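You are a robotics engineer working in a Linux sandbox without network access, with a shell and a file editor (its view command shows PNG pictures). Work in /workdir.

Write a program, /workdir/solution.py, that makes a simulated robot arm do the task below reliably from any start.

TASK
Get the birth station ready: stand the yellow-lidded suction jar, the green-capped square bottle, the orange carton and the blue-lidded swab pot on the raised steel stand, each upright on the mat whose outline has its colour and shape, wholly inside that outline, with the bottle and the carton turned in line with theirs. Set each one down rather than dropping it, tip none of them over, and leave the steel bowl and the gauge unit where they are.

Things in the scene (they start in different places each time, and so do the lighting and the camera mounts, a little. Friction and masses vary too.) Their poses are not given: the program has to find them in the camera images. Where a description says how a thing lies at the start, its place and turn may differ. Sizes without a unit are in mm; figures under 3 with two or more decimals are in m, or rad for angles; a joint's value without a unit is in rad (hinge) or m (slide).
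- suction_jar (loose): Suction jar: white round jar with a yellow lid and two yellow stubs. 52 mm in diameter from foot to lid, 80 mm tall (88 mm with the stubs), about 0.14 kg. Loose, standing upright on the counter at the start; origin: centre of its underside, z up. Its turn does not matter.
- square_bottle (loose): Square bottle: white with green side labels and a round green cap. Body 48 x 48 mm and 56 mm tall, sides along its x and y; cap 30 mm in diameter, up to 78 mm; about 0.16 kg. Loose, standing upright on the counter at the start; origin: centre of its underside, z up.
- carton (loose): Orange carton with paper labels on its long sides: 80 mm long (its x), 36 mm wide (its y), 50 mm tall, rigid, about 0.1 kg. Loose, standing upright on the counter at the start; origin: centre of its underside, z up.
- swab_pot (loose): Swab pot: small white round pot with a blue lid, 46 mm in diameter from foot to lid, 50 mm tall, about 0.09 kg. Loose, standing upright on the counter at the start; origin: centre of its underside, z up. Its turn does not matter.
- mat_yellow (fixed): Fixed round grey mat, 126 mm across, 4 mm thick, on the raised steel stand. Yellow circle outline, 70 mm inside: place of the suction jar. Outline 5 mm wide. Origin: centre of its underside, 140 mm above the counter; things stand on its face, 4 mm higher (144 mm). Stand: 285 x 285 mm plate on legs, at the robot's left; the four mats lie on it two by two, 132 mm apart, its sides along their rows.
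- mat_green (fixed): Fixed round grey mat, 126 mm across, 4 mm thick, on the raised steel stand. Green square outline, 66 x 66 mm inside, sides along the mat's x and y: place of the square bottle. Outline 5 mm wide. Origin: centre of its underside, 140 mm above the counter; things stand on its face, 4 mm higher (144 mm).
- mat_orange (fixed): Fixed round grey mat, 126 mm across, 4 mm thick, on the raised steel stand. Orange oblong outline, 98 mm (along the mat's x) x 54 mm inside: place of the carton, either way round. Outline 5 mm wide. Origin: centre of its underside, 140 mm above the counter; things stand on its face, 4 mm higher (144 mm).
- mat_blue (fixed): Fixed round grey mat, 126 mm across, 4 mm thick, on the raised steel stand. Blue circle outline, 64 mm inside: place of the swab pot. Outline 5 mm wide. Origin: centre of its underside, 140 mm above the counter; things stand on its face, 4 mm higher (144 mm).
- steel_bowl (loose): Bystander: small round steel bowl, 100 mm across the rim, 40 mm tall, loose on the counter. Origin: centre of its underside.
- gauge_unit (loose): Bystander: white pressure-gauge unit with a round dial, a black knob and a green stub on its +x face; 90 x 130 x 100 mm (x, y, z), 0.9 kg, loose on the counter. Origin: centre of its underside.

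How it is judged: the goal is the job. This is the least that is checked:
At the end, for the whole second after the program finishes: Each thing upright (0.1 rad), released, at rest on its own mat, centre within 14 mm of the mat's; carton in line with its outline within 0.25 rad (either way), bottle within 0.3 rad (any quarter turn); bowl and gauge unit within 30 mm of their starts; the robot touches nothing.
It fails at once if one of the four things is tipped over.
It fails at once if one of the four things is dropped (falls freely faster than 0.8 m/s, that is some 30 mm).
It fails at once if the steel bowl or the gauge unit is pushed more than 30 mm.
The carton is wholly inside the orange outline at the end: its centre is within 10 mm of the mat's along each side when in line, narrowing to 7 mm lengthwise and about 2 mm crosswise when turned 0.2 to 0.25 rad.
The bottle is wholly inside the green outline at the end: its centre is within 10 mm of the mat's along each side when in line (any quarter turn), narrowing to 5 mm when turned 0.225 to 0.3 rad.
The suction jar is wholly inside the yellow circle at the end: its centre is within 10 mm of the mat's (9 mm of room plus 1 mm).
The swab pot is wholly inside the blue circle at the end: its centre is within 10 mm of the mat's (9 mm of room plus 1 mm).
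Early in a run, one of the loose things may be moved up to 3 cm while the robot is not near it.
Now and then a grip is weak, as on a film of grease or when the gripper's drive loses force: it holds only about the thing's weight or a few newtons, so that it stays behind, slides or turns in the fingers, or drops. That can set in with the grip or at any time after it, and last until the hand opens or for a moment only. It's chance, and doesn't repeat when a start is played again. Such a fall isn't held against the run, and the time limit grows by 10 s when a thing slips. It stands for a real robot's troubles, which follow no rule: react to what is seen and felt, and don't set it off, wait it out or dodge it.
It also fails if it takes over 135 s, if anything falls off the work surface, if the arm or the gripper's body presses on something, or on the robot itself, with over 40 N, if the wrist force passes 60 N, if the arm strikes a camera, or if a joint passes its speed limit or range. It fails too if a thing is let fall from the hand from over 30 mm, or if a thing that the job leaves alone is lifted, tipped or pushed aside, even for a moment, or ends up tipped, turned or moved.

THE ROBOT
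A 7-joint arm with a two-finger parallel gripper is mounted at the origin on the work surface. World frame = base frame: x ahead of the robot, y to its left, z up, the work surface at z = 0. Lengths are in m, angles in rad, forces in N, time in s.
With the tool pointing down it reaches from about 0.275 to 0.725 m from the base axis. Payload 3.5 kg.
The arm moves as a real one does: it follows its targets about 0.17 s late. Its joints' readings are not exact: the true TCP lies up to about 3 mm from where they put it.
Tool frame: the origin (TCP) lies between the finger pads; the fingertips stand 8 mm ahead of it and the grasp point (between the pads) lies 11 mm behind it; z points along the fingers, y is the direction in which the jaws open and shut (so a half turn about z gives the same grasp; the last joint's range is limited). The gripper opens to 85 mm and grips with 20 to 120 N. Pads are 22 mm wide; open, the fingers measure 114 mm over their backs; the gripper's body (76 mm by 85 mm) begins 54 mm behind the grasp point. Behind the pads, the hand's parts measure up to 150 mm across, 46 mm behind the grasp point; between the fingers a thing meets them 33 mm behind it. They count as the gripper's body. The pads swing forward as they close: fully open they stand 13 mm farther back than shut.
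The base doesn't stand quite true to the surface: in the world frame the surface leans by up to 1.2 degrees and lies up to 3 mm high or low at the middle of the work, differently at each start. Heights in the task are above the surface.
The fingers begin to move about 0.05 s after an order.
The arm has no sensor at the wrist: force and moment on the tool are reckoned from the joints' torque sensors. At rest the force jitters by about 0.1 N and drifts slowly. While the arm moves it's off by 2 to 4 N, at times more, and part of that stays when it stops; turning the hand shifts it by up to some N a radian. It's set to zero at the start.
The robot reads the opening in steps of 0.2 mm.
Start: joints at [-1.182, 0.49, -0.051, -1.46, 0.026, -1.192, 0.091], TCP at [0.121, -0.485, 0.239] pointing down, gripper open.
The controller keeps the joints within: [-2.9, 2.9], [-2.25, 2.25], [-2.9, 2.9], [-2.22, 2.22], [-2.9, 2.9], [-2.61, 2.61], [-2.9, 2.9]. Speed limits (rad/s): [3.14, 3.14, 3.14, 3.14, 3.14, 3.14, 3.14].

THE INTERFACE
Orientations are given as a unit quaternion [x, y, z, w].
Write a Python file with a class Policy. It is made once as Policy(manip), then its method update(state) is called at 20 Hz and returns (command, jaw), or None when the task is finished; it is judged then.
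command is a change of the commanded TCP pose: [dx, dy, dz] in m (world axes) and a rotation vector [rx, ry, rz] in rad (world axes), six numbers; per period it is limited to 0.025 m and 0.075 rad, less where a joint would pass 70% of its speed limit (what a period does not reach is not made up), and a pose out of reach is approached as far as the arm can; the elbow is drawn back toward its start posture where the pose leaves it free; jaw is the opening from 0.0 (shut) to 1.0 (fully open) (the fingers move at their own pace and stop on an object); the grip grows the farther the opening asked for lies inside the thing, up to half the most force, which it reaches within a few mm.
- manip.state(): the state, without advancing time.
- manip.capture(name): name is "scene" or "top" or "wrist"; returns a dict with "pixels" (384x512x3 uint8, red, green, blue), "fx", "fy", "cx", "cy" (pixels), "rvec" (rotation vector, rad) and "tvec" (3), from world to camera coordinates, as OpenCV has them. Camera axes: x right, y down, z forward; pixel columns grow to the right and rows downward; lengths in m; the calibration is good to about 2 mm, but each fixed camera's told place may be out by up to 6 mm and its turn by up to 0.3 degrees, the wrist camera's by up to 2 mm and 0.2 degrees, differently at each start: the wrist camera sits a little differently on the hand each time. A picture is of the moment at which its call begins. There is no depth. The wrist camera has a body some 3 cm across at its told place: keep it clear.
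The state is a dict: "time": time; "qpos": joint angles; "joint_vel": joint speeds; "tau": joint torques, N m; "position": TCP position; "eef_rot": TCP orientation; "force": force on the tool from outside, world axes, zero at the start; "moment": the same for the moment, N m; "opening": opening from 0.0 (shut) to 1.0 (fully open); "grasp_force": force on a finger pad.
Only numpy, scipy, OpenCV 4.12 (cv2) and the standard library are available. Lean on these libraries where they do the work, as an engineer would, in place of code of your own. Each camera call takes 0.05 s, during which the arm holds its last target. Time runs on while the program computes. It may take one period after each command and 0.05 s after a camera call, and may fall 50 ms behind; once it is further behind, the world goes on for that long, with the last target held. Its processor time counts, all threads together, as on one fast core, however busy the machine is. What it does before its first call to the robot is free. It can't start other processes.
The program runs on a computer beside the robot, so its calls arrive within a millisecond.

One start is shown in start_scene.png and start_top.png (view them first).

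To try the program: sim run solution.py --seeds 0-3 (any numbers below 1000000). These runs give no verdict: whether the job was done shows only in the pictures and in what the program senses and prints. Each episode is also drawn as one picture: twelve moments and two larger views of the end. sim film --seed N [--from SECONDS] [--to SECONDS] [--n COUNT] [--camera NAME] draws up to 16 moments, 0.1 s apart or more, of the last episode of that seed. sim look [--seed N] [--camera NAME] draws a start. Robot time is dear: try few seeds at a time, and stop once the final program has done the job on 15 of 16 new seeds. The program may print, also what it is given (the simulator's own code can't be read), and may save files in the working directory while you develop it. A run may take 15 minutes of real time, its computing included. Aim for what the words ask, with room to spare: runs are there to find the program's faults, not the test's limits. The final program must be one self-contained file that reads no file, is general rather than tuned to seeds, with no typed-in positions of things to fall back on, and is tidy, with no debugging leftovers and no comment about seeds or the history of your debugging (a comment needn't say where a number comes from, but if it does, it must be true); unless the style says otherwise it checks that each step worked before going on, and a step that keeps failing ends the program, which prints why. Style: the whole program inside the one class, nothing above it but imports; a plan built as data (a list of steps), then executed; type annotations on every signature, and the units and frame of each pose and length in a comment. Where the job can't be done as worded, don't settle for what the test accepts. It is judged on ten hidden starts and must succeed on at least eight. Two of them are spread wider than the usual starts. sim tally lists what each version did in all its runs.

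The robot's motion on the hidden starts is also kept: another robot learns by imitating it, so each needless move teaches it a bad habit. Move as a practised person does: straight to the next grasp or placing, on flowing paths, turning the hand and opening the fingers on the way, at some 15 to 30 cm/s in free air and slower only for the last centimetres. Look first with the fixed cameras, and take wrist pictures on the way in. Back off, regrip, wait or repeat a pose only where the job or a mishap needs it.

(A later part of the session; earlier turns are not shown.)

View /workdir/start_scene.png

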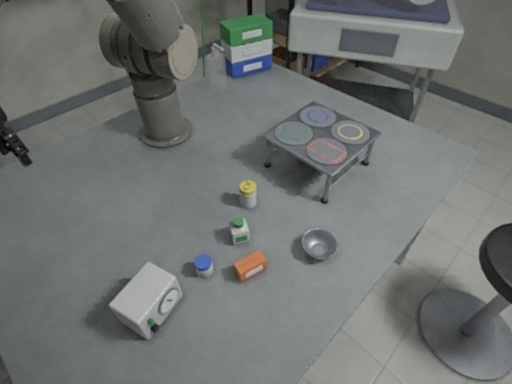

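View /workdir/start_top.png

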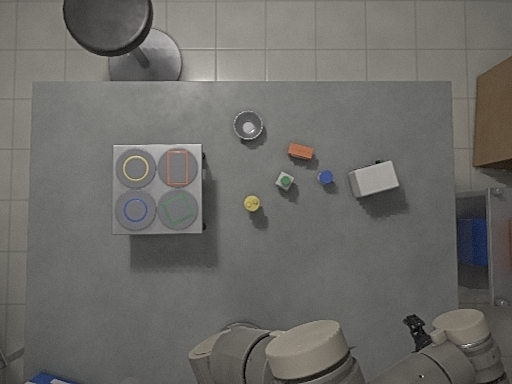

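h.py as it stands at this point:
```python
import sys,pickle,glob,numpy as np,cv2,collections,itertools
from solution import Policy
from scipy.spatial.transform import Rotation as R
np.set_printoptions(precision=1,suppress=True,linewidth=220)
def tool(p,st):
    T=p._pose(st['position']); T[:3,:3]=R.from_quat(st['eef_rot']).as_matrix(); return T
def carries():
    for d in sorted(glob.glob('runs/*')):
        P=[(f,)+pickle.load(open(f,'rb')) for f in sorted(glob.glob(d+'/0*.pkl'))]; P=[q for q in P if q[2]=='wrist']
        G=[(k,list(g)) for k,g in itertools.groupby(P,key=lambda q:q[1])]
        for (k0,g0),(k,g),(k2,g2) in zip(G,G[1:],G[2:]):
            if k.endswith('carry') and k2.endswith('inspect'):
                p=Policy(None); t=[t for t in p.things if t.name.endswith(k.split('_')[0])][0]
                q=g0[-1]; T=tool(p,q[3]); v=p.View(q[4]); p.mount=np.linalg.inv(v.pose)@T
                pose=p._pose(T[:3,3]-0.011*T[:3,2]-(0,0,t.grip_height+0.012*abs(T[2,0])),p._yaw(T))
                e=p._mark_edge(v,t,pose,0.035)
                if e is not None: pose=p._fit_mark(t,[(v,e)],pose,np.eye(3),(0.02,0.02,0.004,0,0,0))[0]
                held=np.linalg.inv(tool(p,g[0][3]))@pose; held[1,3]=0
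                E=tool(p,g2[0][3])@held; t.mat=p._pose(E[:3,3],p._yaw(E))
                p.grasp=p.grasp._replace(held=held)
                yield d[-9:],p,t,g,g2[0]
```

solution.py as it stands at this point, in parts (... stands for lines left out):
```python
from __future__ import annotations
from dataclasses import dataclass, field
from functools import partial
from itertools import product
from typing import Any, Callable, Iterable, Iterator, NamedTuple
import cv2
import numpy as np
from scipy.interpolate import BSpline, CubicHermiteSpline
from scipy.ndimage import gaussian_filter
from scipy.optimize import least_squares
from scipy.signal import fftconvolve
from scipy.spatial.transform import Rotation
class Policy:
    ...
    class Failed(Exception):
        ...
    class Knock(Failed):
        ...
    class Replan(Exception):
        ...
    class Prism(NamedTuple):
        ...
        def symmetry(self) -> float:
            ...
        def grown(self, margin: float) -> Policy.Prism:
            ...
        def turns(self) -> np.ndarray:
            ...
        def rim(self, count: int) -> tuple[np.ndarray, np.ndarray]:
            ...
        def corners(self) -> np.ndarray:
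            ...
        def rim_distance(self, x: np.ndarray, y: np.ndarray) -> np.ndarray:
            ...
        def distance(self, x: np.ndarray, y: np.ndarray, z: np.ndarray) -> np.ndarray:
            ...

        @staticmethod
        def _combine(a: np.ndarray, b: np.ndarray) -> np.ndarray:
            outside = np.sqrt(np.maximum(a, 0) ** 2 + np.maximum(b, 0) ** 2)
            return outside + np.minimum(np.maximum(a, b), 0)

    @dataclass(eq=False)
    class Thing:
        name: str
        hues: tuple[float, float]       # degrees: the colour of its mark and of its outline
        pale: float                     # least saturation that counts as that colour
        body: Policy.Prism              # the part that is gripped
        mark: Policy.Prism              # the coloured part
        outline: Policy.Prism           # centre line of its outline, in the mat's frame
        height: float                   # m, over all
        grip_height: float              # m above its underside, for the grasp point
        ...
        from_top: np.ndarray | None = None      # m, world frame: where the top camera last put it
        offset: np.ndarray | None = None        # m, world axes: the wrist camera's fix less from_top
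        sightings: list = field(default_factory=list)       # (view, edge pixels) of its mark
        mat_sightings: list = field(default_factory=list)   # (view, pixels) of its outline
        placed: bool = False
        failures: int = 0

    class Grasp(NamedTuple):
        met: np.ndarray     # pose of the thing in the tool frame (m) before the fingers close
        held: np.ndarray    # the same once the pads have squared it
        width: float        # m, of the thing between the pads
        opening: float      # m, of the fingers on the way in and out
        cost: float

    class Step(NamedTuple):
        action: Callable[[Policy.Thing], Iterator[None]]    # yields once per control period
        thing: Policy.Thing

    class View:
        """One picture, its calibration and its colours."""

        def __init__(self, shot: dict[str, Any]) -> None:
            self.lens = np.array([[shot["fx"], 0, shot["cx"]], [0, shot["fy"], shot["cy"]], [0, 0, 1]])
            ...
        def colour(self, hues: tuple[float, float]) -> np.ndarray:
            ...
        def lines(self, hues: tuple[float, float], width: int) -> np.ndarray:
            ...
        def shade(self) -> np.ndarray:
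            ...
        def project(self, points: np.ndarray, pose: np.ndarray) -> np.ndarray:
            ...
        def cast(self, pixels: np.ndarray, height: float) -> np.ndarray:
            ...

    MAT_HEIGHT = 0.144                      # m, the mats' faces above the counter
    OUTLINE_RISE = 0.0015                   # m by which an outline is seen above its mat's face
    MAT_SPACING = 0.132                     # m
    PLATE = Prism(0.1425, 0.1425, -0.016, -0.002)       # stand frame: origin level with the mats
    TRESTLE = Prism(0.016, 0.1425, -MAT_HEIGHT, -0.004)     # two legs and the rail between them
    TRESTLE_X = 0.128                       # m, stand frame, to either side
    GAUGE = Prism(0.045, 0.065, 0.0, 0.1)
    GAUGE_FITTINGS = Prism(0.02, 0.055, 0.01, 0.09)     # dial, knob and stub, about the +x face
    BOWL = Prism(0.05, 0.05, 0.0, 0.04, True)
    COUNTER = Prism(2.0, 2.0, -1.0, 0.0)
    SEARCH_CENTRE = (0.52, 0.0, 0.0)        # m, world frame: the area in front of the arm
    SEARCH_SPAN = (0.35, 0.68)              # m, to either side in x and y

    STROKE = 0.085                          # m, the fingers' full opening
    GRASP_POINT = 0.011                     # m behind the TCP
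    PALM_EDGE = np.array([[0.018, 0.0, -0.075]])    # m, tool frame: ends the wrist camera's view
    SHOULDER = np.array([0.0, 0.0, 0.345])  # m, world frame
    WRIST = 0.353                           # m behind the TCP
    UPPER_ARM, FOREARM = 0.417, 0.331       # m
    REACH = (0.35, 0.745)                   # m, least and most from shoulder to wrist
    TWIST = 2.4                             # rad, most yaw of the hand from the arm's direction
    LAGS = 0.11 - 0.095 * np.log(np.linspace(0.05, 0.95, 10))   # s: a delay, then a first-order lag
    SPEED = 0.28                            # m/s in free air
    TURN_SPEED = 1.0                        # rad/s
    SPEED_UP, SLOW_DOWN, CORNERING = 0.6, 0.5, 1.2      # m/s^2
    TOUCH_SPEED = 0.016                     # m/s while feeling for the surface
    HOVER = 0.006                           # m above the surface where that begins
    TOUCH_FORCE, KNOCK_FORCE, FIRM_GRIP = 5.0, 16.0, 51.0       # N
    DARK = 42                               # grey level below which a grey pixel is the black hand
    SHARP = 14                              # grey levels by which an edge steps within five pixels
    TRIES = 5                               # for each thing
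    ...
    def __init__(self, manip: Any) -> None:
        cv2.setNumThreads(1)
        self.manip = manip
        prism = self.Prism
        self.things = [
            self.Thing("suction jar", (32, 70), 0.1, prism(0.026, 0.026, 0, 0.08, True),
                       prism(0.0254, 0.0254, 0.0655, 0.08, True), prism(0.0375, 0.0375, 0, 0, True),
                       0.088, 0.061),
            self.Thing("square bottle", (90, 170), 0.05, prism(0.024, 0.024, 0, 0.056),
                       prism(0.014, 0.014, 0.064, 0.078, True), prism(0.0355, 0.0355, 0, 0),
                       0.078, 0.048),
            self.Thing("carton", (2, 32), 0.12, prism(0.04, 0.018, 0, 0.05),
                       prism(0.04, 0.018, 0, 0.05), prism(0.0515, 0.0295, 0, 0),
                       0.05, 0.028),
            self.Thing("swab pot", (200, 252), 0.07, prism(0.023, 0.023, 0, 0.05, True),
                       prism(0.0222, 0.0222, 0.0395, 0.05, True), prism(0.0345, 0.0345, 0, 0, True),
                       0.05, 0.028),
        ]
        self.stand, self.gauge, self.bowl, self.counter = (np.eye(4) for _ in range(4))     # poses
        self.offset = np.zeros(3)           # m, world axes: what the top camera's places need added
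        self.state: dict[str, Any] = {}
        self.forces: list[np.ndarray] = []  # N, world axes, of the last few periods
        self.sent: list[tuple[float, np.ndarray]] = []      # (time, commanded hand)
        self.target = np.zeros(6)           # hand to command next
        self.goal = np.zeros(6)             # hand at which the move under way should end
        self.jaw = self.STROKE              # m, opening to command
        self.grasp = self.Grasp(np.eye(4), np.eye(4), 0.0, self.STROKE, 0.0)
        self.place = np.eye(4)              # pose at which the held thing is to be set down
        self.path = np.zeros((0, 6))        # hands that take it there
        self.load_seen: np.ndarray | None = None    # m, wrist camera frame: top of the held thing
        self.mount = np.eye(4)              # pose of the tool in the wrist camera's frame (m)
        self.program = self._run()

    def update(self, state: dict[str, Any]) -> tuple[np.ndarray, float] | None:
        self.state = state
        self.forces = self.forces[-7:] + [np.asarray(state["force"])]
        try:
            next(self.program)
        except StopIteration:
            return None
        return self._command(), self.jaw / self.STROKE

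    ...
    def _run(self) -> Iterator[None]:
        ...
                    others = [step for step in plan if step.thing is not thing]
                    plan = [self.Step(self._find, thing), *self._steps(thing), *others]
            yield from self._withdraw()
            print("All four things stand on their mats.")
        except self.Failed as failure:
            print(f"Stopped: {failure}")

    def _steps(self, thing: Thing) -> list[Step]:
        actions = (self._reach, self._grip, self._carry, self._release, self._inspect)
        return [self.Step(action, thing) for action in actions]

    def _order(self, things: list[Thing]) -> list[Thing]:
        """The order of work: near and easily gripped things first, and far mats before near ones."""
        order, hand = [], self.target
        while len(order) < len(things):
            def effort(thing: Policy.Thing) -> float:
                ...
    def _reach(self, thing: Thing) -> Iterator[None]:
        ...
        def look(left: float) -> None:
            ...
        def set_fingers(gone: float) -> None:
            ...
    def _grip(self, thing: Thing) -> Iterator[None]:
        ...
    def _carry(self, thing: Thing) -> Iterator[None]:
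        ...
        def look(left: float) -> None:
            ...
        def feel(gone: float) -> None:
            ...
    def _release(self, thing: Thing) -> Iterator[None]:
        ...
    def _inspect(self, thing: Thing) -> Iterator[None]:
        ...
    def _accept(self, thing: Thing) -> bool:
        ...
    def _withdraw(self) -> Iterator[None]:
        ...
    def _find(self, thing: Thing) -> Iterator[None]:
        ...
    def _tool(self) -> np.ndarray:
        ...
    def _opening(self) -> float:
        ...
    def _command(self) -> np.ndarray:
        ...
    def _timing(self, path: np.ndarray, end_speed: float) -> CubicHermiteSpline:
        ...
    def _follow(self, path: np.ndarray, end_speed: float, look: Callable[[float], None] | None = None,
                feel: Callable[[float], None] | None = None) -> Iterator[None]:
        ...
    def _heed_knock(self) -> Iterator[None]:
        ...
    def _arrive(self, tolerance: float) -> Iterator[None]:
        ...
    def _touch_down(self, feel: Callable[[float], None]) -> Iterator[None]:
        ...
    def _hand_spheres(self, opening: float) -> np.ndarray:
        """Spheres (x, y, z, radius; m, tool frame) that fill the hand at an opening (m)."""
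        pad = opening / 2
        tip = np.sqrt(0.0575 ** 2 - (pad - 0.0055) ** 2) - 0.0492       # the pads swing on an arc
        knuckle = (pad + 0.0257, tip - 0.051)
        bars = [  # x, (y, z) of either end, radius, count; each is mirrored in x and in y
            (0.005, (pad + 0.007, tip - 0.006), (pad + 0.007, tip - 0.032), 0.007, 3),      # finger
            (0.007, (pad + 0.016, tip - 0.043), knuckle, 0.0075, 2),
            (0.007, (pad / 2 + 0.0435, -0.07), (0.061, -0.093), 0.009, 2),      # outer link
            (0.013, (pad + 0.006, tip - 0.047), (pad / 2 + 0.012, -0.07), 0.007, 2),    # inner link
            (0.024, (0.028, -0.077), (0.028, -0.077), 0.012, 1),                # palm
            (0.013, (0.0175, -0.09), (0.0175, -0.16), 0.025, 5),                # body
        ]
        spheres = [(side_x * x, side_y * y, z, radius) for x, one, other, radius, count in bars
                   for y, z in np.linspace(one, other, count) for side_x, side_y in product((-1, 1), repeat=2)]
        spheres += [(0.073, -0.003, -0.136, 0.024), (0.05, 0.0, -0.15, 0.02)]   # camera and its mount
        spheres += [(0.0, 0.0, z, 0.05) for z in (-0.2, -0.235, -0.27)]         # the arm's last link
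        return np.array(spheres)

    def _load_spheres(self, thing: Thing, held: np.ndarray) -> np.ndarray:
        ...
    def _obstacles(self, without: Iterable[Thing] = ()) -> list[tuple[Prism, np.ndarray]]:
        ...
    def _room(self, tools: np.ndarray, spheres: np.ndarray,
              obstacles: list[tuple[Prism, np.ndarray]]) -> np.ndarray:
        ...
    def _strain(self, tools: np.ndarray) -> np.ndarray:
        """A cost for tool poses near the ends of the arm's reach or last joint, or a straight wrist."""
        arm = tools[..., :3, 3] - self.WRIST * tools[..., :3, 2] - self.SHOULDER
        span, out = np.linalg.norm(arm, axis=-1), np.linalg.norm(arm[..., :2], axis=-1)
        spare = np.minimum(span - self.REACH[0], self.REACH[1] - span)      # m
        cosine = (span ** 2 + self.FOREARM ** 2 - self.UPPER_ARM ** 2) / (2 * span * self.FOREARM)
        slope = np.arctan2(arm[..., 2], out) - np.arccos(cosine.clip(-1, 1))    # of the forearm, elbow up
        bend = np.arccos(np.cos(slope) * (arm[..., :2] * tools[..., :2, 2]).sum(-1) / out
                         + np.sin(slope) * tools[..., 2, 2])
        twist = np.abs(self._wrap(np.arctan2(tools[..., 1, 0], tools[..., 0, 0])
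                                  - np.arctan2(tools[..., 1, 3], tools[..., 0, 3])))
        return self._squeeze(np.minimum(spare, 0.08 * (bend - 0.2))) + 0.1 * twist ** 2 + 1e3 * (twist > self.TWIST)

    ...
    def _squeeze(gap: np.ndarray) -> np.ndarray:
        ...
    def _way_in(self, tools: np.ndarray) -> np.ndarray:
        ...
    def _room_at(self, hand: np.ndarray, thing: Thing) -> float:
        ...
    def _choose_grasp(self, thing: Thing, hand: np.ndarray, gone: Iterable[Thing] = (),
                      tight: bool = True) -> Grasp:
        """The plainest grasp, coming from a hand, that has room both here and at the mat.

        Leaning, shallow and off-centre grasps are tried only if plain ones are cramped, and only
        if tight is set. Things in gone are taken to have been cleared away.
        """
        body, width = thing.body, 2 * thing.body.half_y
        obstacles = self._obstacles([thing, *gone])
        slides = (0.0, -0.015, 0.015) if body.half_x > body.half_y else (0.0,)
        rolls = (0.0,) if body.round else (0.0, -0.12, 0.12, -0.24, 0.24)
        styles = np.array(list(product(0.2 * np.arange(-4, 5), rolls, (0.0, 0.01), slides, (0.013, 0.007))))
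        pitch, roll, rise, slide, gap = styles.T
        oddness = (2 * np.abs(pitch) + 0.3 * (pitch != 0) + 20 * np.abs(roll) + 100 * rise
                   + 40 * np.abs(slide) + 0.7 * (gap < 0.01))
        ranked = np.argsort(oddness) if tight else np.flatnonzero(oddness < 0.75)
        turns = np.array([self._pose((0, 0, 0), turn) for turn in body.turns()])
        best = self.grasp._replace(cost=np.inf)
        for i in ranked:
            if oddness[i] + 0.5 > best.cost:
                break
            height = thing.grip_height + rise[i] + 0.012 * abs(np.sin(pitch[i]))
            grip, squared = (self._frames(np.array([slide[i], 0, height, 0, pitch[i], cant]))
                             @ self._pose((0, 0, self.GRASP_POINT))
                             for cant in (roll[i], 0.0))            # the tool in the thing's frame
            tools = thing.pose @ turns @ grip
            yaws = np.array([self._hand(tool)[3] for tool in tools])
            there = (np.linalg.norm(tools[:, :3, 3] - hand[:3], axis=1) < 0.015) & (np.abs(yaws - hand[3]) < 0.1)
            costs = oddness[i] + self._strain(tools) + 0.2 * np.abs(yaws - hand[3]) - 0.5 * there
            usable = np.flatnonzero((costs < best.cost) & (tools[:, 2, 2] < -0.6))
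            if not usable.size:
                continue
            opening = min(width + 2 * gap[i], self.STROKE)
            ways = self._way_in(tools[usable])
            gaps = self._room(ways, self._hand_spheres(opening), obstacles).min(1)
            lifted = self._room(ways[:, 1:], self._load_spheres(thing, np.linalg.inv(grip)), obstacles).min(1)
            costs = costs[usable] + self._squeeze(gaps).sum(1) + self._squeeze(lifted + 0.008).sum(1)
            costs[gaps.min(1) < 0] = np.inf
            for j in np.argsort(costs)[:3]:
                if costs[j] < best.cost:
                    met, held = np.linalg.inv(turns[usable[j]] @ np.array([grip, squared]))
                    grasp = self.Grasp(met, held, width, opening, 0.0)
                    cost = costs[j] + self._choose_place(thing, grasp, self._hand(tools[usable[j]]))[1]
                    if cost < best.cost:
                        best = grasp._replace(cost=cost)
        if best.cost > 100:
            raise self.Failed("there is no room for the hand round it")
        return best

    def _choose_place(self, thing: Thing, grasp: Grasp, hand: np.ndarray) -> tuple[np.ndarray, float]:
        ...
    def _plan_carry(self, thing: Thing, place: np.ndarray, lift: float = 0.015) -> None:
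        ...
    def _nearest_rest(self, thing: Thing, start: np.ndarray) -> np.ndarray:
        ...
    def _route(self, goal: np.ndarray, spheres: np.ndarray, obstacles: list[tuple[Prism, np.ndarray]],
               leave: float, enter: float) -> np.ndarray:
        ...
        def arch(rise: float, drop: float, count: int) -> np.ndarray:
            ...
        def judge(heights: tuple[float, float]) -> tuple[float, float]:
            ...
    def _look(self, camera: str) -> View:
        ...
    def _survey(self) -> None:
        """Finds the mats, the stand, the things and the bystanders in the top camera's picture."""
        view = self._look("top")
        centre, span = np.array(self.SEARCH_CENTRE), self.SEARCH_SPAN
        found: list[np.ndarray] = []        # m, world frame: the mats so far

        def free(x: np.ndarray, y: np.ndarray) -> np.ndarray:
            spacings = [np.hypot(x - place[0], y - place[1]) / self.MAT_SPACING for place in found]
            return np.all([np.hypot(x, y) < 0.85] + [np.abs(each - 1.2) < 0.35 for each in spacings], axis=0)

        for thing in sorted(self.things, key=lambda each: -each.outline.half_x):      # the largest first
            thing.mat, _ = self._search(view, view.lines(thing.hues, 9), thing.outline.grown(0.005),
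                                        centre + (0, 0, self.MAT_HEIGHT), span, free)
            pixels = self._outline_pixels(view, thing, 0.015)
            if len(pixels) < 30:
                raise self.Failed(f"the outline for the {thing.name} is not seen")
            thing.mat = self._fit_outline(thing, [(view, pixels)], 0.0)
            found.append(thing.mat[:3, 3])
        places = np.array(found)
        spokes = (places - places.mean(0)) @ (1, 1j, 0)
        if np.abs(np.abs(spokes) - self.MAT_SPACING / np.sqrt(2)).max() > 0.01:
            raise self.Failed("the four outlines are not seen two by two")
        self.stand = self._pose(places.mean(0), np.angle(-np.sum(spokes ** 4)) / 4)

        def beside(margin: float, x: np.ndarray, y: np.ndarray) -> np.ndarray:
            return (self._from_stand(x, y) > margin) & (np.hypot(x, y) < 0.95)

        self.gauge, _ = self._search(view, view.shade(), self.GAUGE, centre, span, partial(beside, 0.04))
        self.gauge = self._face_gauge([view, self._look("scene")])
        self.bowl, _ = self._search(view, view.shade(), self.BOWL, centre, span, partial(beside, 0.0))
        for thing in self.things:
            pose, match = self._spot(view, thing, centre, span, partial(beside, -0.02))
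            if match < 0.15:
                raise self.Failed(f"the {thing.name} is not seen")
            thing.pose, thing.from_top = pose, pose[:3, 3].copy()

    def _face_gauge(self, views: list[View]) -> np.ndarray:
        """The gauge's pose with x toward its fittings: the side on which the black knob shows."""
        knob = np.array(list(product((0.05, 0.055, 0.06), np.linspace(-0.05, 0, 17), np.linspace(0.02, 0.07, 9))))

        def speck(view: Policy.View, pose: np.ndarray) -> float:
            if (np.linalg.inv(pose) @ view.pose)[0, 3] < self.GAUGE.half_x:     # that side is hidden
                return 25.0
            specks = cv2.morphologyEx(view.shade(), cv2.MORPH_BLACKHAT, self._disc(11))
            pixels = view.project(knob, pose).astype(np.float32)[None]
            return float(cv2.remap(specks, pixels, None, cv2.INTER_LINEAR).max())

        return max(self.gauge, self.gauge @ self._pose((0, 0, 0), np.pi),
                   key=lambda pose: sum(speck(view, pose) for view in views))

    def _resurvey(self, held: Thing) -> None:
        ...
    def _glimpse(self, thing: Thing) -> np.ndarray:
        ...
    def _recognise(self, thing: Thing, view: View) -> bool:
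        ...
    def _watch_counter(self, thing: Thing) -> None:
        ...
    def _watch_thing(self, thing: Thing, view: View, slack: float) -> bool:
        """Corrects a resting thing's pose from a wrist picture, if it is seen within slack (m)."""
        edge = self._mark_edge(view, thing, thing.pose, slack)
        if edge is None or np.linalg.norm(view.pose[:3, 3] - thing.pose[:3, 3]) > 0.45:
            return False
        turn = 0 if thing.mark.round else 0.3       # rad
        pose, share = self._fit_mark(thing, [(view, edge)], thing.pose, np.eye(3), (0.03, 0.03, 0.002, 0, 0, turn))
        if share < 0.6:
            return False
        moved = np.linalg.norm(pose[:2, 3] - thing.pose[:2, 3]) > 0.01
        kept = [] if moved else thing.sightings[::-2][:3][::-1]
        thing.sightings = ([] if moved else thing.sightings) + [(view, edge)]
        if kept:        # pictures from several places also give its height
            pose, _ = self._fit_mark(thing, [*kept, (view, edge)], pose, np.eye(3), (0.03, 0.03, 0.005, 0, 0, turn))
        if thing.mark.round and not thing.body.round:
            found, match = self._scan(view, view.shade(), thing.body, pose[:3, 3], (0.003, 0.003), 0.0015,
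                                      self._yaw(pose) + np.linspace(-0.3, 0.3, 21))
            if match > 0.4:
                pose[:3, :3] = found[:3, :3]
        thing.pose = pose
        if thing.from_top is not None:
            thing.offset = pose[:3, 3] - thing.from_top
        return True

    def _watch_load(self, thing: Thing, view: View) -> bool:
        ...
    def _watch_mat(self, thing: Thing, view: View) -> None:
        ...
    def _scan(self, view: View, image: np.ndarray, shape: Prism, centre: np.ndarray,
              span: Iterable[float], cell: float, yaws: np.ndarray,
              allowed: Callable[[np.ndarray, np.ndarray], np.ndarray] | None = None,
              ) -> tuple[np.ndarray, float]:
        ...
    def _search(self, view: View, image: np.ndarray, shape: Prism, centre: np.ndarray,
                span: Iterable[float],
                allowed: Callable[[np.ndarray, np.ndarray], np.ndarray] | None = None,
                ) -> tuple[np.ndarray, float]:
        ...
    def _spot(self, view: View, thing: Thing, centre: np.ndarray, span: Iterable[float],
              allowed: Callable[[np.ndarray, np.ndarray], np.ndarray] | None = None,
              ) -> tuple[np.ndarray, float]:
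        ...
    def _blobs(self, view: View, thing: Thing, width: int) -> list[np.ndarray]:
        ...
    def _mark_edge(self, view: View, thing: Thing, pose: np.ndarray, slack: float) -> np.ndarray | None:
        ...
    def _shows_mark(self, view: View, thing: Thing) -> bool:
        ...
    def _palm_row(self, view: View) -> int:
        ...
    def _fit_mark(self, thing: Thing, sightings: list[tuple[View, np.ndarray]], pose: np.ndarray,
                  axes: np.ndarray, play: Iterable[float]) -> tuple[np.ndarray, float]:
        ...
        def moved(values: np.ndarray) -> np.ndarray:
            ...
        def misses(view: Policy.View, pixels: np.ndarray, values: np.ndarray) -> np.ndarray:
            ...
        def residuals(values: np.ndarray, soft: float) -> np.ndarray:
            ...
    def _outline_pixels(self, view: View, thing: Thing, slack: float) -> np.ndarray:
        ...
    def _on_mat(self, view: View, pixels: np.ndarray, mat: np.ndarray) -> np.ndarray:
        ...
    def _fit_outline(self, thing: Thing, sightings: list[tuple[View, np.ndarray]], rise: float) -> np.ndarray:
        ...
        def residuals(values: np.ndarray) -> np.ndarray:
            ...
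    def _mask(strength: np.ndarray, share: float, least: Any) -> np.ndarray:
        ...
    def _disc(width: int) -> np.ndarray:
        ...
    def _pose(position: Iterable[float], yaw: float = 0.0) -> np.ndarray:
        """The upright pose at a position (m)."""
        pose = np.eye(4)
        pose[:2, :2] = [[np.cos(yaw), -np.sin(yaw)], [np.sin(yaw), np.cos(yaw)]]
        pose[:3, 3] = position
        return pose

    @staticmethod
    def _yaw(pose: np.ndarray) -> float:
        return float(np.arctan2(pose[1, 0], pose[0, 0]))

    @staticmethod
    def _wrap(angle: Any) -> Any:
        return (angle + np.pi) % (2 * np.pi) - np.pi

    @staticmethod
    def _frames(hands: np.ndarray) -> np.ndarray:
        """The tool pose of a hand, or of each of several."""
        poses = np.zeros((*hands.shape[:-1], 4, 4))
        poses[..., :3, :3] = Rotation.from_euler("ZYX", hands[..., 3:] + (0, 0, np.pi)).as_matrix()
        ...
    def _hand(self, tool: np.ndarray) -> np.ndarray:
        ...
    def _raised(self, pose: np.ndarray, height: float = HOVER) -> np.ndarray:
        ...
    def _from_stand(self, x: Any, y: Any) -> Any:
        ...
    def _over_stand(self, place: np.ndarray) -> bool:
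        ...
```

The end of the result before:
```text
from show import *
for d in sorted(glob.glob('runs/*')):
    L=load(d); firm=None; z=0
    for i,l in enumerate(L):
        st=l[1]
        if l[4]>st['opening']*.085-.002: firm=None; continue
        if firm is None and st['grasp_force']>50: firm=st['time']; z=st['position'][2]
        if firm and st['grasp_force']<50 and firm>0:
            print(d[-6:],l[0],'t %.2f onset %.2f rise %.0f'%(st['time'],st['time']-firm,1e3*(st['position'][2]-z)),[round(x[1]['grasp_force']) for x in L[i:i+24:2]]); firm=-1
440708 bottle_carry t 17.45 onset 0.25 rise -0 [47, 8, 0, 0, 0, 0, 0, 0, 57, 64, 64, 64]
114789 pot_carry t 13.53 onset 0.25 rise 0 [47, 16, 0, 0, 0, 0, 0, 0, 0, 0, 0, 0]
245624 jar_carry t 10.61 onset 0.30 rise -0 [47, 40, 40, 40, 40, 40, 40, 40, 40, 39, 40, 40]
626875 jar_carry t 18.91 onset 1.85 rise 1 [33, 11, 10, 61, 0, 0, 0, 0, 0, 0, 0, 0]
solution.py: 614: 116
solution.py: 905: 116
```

```bash
cd /workdir && cat > t17.py <<'E'
from h import *
for d in sorted(glob.glob('runs/*')):
    P=[pickle.load(open(f,'rb')) for f in sorted(glob.glob(d+'/0*.pkl'))[:2]]
    class M:
        def state(s): return P[0][2]
        def capture(s,c): return [q for q in P if q[1]==c][0][3]
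    p=Policy(M()); p._survey(); v=p._look('scene'); top=p._look('top'); out=[]
    for t in p.things:
        ok=lambda x,y:(p._from_stand(x,y)>-.02)&(np.hypot(x,y)<.95)
        pose,m=p._spot(v,t,np.array(p.SEARCH_CENTRE),p.SEARCH_SPAN,ok)
        m0=p._spot(top,t,np.array(p.SEARCH_CENTRE),p.SEARCH_SPAN,ok)[1]
        m1=p._spot(top,t,np.array(p.SEARCH_CENTRE),p.SEARCH_SPAN,lambda x,y:ok(x,y)&(np.hypot(x-t.pose[0,3],y-t.pose[1,3])>.1))[1]
        out.append('%s %3.0f mm %.2f (top %.2f/%.2f)'%(t.name[-3:],1e3*np.linalg.norm((pose-t.pose)[:2,3]),m,m0,m1))
    print(*out,sep=' | ')
E
OMP_NUM_THREADS=1 python3 t17.py
```

```text
jar   7 mm 0.70 (top 0.75/0.05) | tle   8 mm 0.43 (top 0.56/0.04) | ton   9 mm 0.70 (top 0.57/0.14) | pot   9 mm 0.74 (top 0.69/0.14)
jar  10 mm 0.74 (top 0.75/0.06) | tle  13 mm 0.33 (top 0.35/0.05) | ton  10 mm 0.56 (top 0.57/0.23) | pot  12 mm 0.62 (top 0.56/0.04)
jar   2 mm 0.70 (top 0.77/0.05) | tle   4 mm 0.54 (top 0.53/0.08) | ton   3 mm 0.56 (top 0.65/0.30) | pot   4 mm 0.65 (top 0.66/0.04)
jar   5 mm 0.67 (top 0.72/0.06) | tle   4 mm 0.22 (top 0.32/0.03) | ton   7 mm 0.56 (top 0.62/0.13) | pot   5 mm 0.37 (top 0.69/0.04)
jar   1 mm 0.69 (top 0.76/0.07) | tle   3 mm 0.32 (top 0.37/0.05) | ton   0 mm 0.56 (top 0.61/0.32) | pot   3 mm 0.65 (top 0.74/0.08)
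jar   3 mm 0.74 (top 0.76/0.05) | tle   3 mm 0.51 (top 0.45/0.05) | ton   3 mm 0.68 (top 0.63/0.27) | pot   2 mm 0.70 (top 0.65/0.04)
jar  20 mm 0.58 (top 0.79/0.07) | tle  16 mm 0.48 (top 0.41/0.12) | ton  17 mm 0.43 (top 0.63/0.29) | pot  19 mm 0.43 (top 0.82/0.04)
jar  10 mm 0.77 (top 0.76/0.07) | tle   4 mm 0.50 (top 0.42/0.10) | ton   5 mm 0.60 (top 0.65/0.25) | pot   5 mm 0.71 (top 0.65/0.03)
jar   7 mm 0.65 (top 0.77/0.05) | tle   8 mm 0.47 (top 0.48/0.03) | ton  13 mm 0.64 (top 0.59/0.14) | pot  11 mm 0.75 (top 0.72/0.04)
jar   8 mm 0.58 (top 0.41/0.05) | tle   5 mm 0.47 (top 0.47/0.04) | ton  22 mm 0.43 (top 0.62/0.12) | pot   4 mm 0.76 (top 0.72/0.04)
jar  12 mm 0.72 (top 0.77/0.04) | tle  18 mm 0.38 (top 0.28/0.02) | ton   9 mm 0.52 (top 0.61/0.13) | pot  12 mm 0.65 (top 0.66/0.02)
jar  10 mm 0.72 (top 0.74/0.05) | tle   9 mm 0.46 (top 0.39/0.09) | ton   6 mm 0.39 (top 0.50/0.26) | pot   7 mm 0.52 (top 0.68/0.03)
jar  18 mm 0.77 (top 0.76/0.06) | tle  16 mm 0.52 (top 0.43/0.06) | ton  13 mm 0.52 (top 0.64/0.30) | pot  15 mm 0.79 (top 0.71/0.04)
jar   5 mm 0.67 (top 0.76/0.05) | tle   6 mm 0.44 (top 0.41/0.07) | ton  11 mm 0.39 (top 0.64/0.16) | pot   7 mm 0.72 (top 0.74/0.06)
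jar   9 mm 0.71 (top 0.71/0.05) | tle  10 mm 0.42 (top 0.40/0.03) | ton   5 mm 0.63 (top 0.60/0.13) | pot   6 mm 0.48 (top 0.32/0.05)
jar  12 mm 0.72 (top 0.77/0.04) | tle  17 mm 0.38 (top 0.28/0.02) | ton   9 mm 0.52 (top 0.61/0.13) | pot  12 mm 0.64 (top 0.66/0.02)
jar  13 mm 0.75 (top 0.70/0.05) | tle  12 mm 0.49 (top 0.47/0.06) | ton  15 mm 0.61 (top 0.59/0.25) | pot  12 mm 0.77 (top 0.67/0.04)
jar  12 mm 0.72 (top 0.72/0.04) | tle   7 mm 0.47 (top 0.37/0.08) | ton  13 mm 0.61 (top 0.61/0.19) | pot  11 mm 0.69 (top 0.63/0.03)
jar  14 mm 0.47 (top 0.57/0.07) | tle  13 mm 0.32 (top 0.37/0.07) | ton  15 mm 0.36 (top 0.53/0.28) | pot  12 mm 0.66 (top 0.72/0.08)
jar   5 mm 0.67 (top 0.76/0.05) | tle   6 mm 0.43 (top 0.41/0.07) | ton  11 mm 0.39 (top 0.64/0.16) | pot   7 mm 0.72 (top 0.74/0.06)
jar   5 mm 0.70 (top 0.73/0.04) | tle   7 mm 0.41 (top 0.34/0.09) | ton   6 mm 0.66 (top 0.62/0.26) | pot   4 mm 0.38 (top 0.27/0.03)
```

```bash
cd /workdir && python3 - <<'E'
exec(open('/workdir/ed.py').read())
rep('''        """Finds the mats, the stand, the things and the bystanders in the top camera's picture."""
        view = self._look("top")
''','''        """Finds the mats, the stand, the things and the bystanders with the fixed cameras."""
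        view, side = self._look("top"), self._look("scene")
''')
rep('self._face_gauge([view, self._look("scene")])','self._face_gauge([view, side])')
between('''            pose, match = self._spot(view, thing, centre, span, partial''','''    def _face_gauge''','''            thing.pose, match = self._spot(view, thing, centre, span, partial(beside, -0.02))
            thing.from_top = thing.pose[:3, 3].copy()
            if match < 0.35:        # it may be hidden from above
                pose, likeness = self._spot(side, thing, centre, span, partial(beside, -0.02))
                if likeness > match and np.linalg.norm(pose[:3, 3] - thing.from_top) > 0.04:
                    thing.pose, thing.from_top, match = pose, None, likeness
            if match < 0.15:
                raise self.Failed(f"the {thing.name} is not seen")

''')
rep('''    class Thing:
''','''    class Thing:
        """One of the four things, its mat, and what is known of both."""
''')
rep('''    class Grasp(NamedTuple):
''','''    class Grasp(NamedTuple):
        """A way to hold a thing."""
''')
rep('''    class Step(NamedTuple):
''','''    class Step(NamedTuple):
        """One entry of the plan: what to do, and to which thing."""
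''')
rep('''    def _steps(self, thing: Thing) -> list[Step]:
''','''    def _steps(self, thing: Thing) -> list[Step]:
        """The steps that take one thing from where it stands to its mat."""
''')
rep('''-> tuple[np.ndarray, float] | None:
''','''-> tuple[np.ndarray, float] | None:
        """Runs the plan on by one control period."""
''')
rep('''    def _yaw(pose: np.ndarray) -> float:
''','''    def _yaw(pose: np.ndarray) -> float:
        """The direction (rad) of a pose's x axis, seen from above."""
''')
rep('''    def _wrap(angle: Any) -> Any:
''','''    def _wrap(angle: Any) -> Any:
        """An angle (rad), or several, brought within half a turn of zero."""
''')
rep('''        kept = [] if moved else thing.sightings[::-2][:3][::-1]
''','''        kept = [] if moved else thing.sightings[::-2][:3]       # every second one of the latest
''')
rep('''        return self._squeeze(np.minimum(spare, 0.08 * (bend - 0.2))) + 0.1 * twist ** 2 + 1e3 * (twist > self.TWIST)
''','''        return (self._squeeze(np.minimum(spare, 0.08 * (bend - 0.2)))
                + 0.1 * twist ** 2 + 1e3 * (twist > self.TWIST))
''')
rep('''            pose, _ = self._fit_mark(thing, [*kept, (view, edge)], pose, np.eye(3), (0.03, 0.03, 0.005, 0, 0, turn))
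''','''            pose, _ = self._fit_mark(thing, [*kept, (view, edge)], pose, np.eye(3),
                                     (0.03, 0.03, 0.005, 0, 0, turn))
''')
rep('''        leaning''','''        leaning''') if False else None
rep('''        styles = np.array(list(product(0.2 * np.arange(-4, 5), rolls, (0.0, 0.01), slides, (0.013, 0.007))))
        pitch, roll, rise, slide, gap = styles.T
''','''        styles = np.array(list(product(0.2 * np.arange(-4, 5), rolls, (0.0, 0.01), slides, (0.013, 0.007))))
        # two leans (rad), two shifts (m, thing's frame: up and along x), and the gap (m) beside each pad
        pitch, roll, rise, slide, gap = styles.T
''')
rep('''        knob = np.array(list(product((0.05''','''        # m, gauge frame: points in the space where the knob may be
        knob = np.array(list(product((0.05''')
rep('''        self.things = [
''','''        self.things = [         # sizes in m, each in the thing's or the mat's own frame
''')
rep('''    GAUGE = Prism(0.045, 0.065, 0.0, 0.1)
''','''    GAUGE = Prism(0.045, 0.065, 0.0, 0.1)   # m; this and the next three each in its own frame
''')
rep('''        tip = np.sqrt(0.0575 ** 2 - (pad - 0.0055) ** 2) - 0.0492       # the pads swing on an arc''','''        tip = np.sqrt(0.0575 ** 2 - (pad - 0.0055) ** 2) - 0.0492       # m ahead: the pads swing on an arc''')
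save()
E
grep -n "Iterable\|Any" solution.py | head -3; sed -n 255,345p solution.py; OMP_NUM_THREADS=1 timeout 900 python3 t5.py 2>&1 | tail -15
```

```text
6:from typing import Any, Callable, Iterable, Iterator, NamedTuple
126:        def __init__(self, shot: dict[str, Any]) -> None:
202:    def __init__(self, manip: Any) -> None:
                action, thing = plan.pop(0)
                try:
                    if not thing.placed:        # a mishap may have left it standing in its place
                        yield from action(thing)
                except self.Failed as failure:
                    thing.failures += 1
                    print(f"{self.state['time']:.1f} s, {thing.name}: {failure}")
                    if thing.failures >= self.TRIES:
                        raise self.Failed(f"the {thing.name} failed {self.TRIES} times") from failure
                    others = [step for step in plan if step.thing is not thing]
                    plan = [self.Step(self._find, thing), *self._steps(thing), *others]
            yield from self._withdraw()
            print("All four things stand on their mats.")
        except self.Failed as failure:
            print(f"Stopped: {failure}")

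    def _steps(self, thing: Thing) -> list[Step]:
        """The steps that take one thing from where it stands to its mat."""
        actions = (self._reach, self._grip, self._carry, self._release, self._inspect)
        return [self.Step(action, thing) for action in actions]

    def _order(self, things: list[Thing]) -> list[Thing]:
        """The order of work: near and easily gripped things first, and far mats before near ones."""
        order, hand = [], self.target
        while len(order) < len(things):
            def effort(thing: Policy.Thing) -> float:
                try:
                    grasp = self._choose_grasp(thing, hand, order, tight=False)
                except self.Failed:
                    return 1e6
                way = 0.0 if order else np.linalg.norm(thing.pose[:2, 3] - hand[:2])
                return grasp.cost + 3 * way - np.linalg.norm(thing.mat[:2, 3] - middle)

            left = [thing for thing in things if thing not in order]
            middle = np.mean([thing.pose[:2, 3] for thing in things], axis=0)
            order.append(min(left, key=effort) if left[1:] else left[0])
            hand = np.r_[order[-1].mat[:3, 3], np.zeros(3)]
        return order

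    # ------------------------------------------------------------------ the steps

    def _reach(self, thing: Thing) -> Iterator[None]:
        """Brings the open fingers round the thing, correcting the aim with wrist pictures."""
        def look(left: float) -> None:
            if left > 0.035 or not thing.sightings:
                self._watch_counter(thing)
                self.goal = self._hand(thing.pose @ np.linalg.inv(self.grasp.met))
                if left > 0.06 and self._room_at(self.goal, thing) < min(room - 0.004, 0.01):
                    raise self.Replan
            if left < 0.06 and not thing.sightings:
                raise self.Failed("it is not where it was seen")

        def set_fingers(gone: float) -> None:
            if gone >= 1.5 * leave:
                self.jaw = self.grasp.opening

        thing.sightings = []
        for _ in range(self.TRIES):
            self.grasp = self._choose_grasp(thing, self.target)
            self.goal = self._hand(thing.pose @ np.linalg.inv(self.grasp.met))
            room = self._room_at(self.goal, thing)
            spheres, obstacles = self._hand_spheres(self.grasp.opening), self._obstacles()
            if np.all(np.abs(self.goal - self.target) < np.repeat([0.015, 0.1], 3)):    # already round it
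                leave, path = 0.0, np.linspace(self.target, self.goal, 20)
            else:
                leave = 0.025 if self._room(self._frames(self.target), spheres, obstacles).min() < 0.015 else 0.0
                path = self._route(self.goal, spheres, obstacles, leave, 0.04)
            try:
                yield from self._follow(path, 0.0, look, set_fingers)
                self.jaw = self.grasp.opening
                yield from self._arrive(0.004)
                return
            except self.Replan:
                continue
        raise self.Failed("it keeps turning up somewhere else")

    def _grip(self, thing: Thing) -> Iterator[None]:
        """Closes the fingers, plans the carry meanwhile, and checks width and force."""
        self.jaw = self.grasp.width - 0.012
        yield
        self._watch_thing(thing, self._look("wrist"), 0.02)
        self._plan_carry(thing, self._choose_place(thing, self.grasp, self.target)[0])
        firm, deadline = 0, self.state["time"] + 0.9
        while firm < 2:
            if self.state["time"] > deadline:
                raise self.Failed("the fingers get no firm hold")
            yield
            firm = firm + 1 if self.state["grasp_force"] > self.FIRM_GRIP else 0
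        if abs(self._opening() - self.grasp.width) > 0.006:
            raise self.Failed(f"the fingers closed to {1000 * self._opening():.0f} mm")
        shift = (np.linalg.inv(self._tool()) @ thing.pose - self.grasp.met)[:3, 3]      # m, tool frame
205 [0.22 0.06] gy17 | jar c0.2 r38 38/16 2.6+2.7s (0.01 0.04)| pot c0.3 r17 10/21 2.8+3.3s (0.01 0.04)| tle c0.3 r46 14/26 2.8+2.5s (0.00 0.03)| ton c0.5 r112 7/19 2.4+2.9s (0.00 0.03)
206 [0.24 0.06] gy13 | jar c0.4 r21 21/17 3.0+2.3s (0.00 0.03)| tle c0.3 r22 11/23 2.4+1.9s (0.00 0.03)| pot c0.2 r102 12/18 2.3+2.8s (0.00 0.02)| ton c0.8 r17 8/16 3.5+2.8s (0.00 0.03)
207 [0.26 0.07] gy-8 | jar c0.3 r46 46/29 2.9+3.4s (0.01 0.04)| pot c0.2 r134 10/32 3.3+2.6s (0.01 0.06)| tle c0.8 r54 P-0.2 14/22 3.2+3.6s (0.01 0.04)| ton c0.7 r70 7/22 3.2+2.4s (0.00 0.05)
208 [0.24 0.11] gy10 | tle c0.4 r33 33/33 2.6+3.7s (0.00 0.03)| jar c0.9 r24 P-0.2 15/27 3.2+3.3s (0.01 0.03)| pot c0.3 r21 10/17 3.6+2.7s (0.00 0.03)| ton c1.2 r93 8/33 3.0+2.8s (0.01 0.03)
209 [0.24 0.09] gy8 | tle c0.4 r29 29/28 2.2+3.4s (0.00 0.04)| jar c0.1 r120 15/35 3.3+2.8s (0.00 0.04)| pot c0.2 r59 10/19 2.5+2.2s (0.01 0.04)| ton c1.2 r75 8/23 2.9+3.6s (0.02 0.06)
210 [0.30 0.10] gy-20 | tle c0.3 r89 89/20 2.3+3.1s (0.00 0.05)| jar c0.2 r24 15/20 2.1+2.6s (0.01 0.07)| pot c0.2 r40 10/18 3.0+3.0s (0.01 0.08)| ton c0.6 r101 8/31 3.6+2.8s (0.01 0.04)
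211 [0.38 0.14] gy-2 | tle c0.3 r35 35/26 2.6+3.5s (0.01 0.06)| jar c0.1 r23 15/24 3.1+2.4s (0.01 0.06)| pot c0.2 r118 10/35 2.9+2.8s (0.01 0.06)| ton c1.2 r72 8/20 2.5+2.9s (0.02 0.07)
212 [0.34 0.13] gy-175 | tle c0.3 r62 62/28 2.1+3.5s (0.00 0.05)| jar c0.8 r23 P-0.2 15/17 2.7+2.7s (0.02 0.06)| ton c0.9 r56 5/26 3.3+2.5s (0.00 0.06)| pot c1.7 r25 P0.4 18/19 2.5+2.2s (0.05 0.05)
213 [0.32 0.13] gy0 | jar c0.3 r37 37/28 2.7+2.7s (0.01 0.05)| tle c0.3 r64 11/18 2.5+2.9s (0.01 0.05)| pot c0.2 r54 12/25 3.1+2.5s (0.01 0.06)| ton c8.7 r8 ROLL-0.24 2/12 3.4+3.9s (0.89 0.04)
214 [0.33 0.09] gy13 | jar c0.2 r29 29/25 2.6+3.3s (0.01 0.03)| tle c0.1 r60 11/18 2.6+2.1s (0.01 0.06)| pot c0.1 r34 12/19 2.3+2.2s (0.00 0.03)| ton c0.5 r50 8/29 2.5+3.1s (0.01 0.08)
215 [0.28 0.06] gy3 | ton c0.8 r77 77/18 2.6+3.2s (0.00 0.02)| jar c0.0 r41 20/30 2.7+2.8s (0.00 0.04)| pot c0.2 r77 10/34 3.4+2.8s (0.00 0.04)| tle c0.2 r91 14/18 2.2+2.3s (0.00 0.05)
216 [0.25 0.09] gy-10 | tle c0.5 r20 20/20 2.7+3.4s (0.00 0.04)| jar c0.0 r87 15/21 3.1+3.1s (0.01 0.06)| pot c0.1 r38 10/21 2.8+2.3s (0.01 0.04)| ton c0.8 r45 8/15 2.1+2.0s (0.01 0.05)
217 [0.28 0.09] gy-15 | jar c0.3 r88 88/24 2.7+3.0s (0.01 0.04)| pot c0.2 r28 10/24 3.0+2.7s (0.01 0.05)| tle c0.9 r49 P-0.2 14/41 3.5+3.0s (0.01 0.04)| ton c1.2 r50 7/37 2.6+2.9s (0.02 0.06)
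218 [0.31 0.09] gy-17 | jar c0.3 r32 32/16 2.5+2.7s (0.01 0.04)| tle c0.2 r33 11/22 3.0+3.8s (0.00 0.05)| pot c0.2 r62 12/32 3.7+2.9s (0.01 0.05)| ton c0.6 r107 8/21 2.5+3.0s (0.00 0.05)
219 [0.28 0.07] gy13 | jar c0.3 r19 19/24 2.6+2.7s (0.01 0.03)| pot c0.3 r21 7/24 2.2+3.0s (0.01 0.04)| tle c0.3 r96 14/20 3.7+3.6s (0.00 0.04)| ton c0.6 r88 7/20 2.8+2.1s (0.00 0.05)
```

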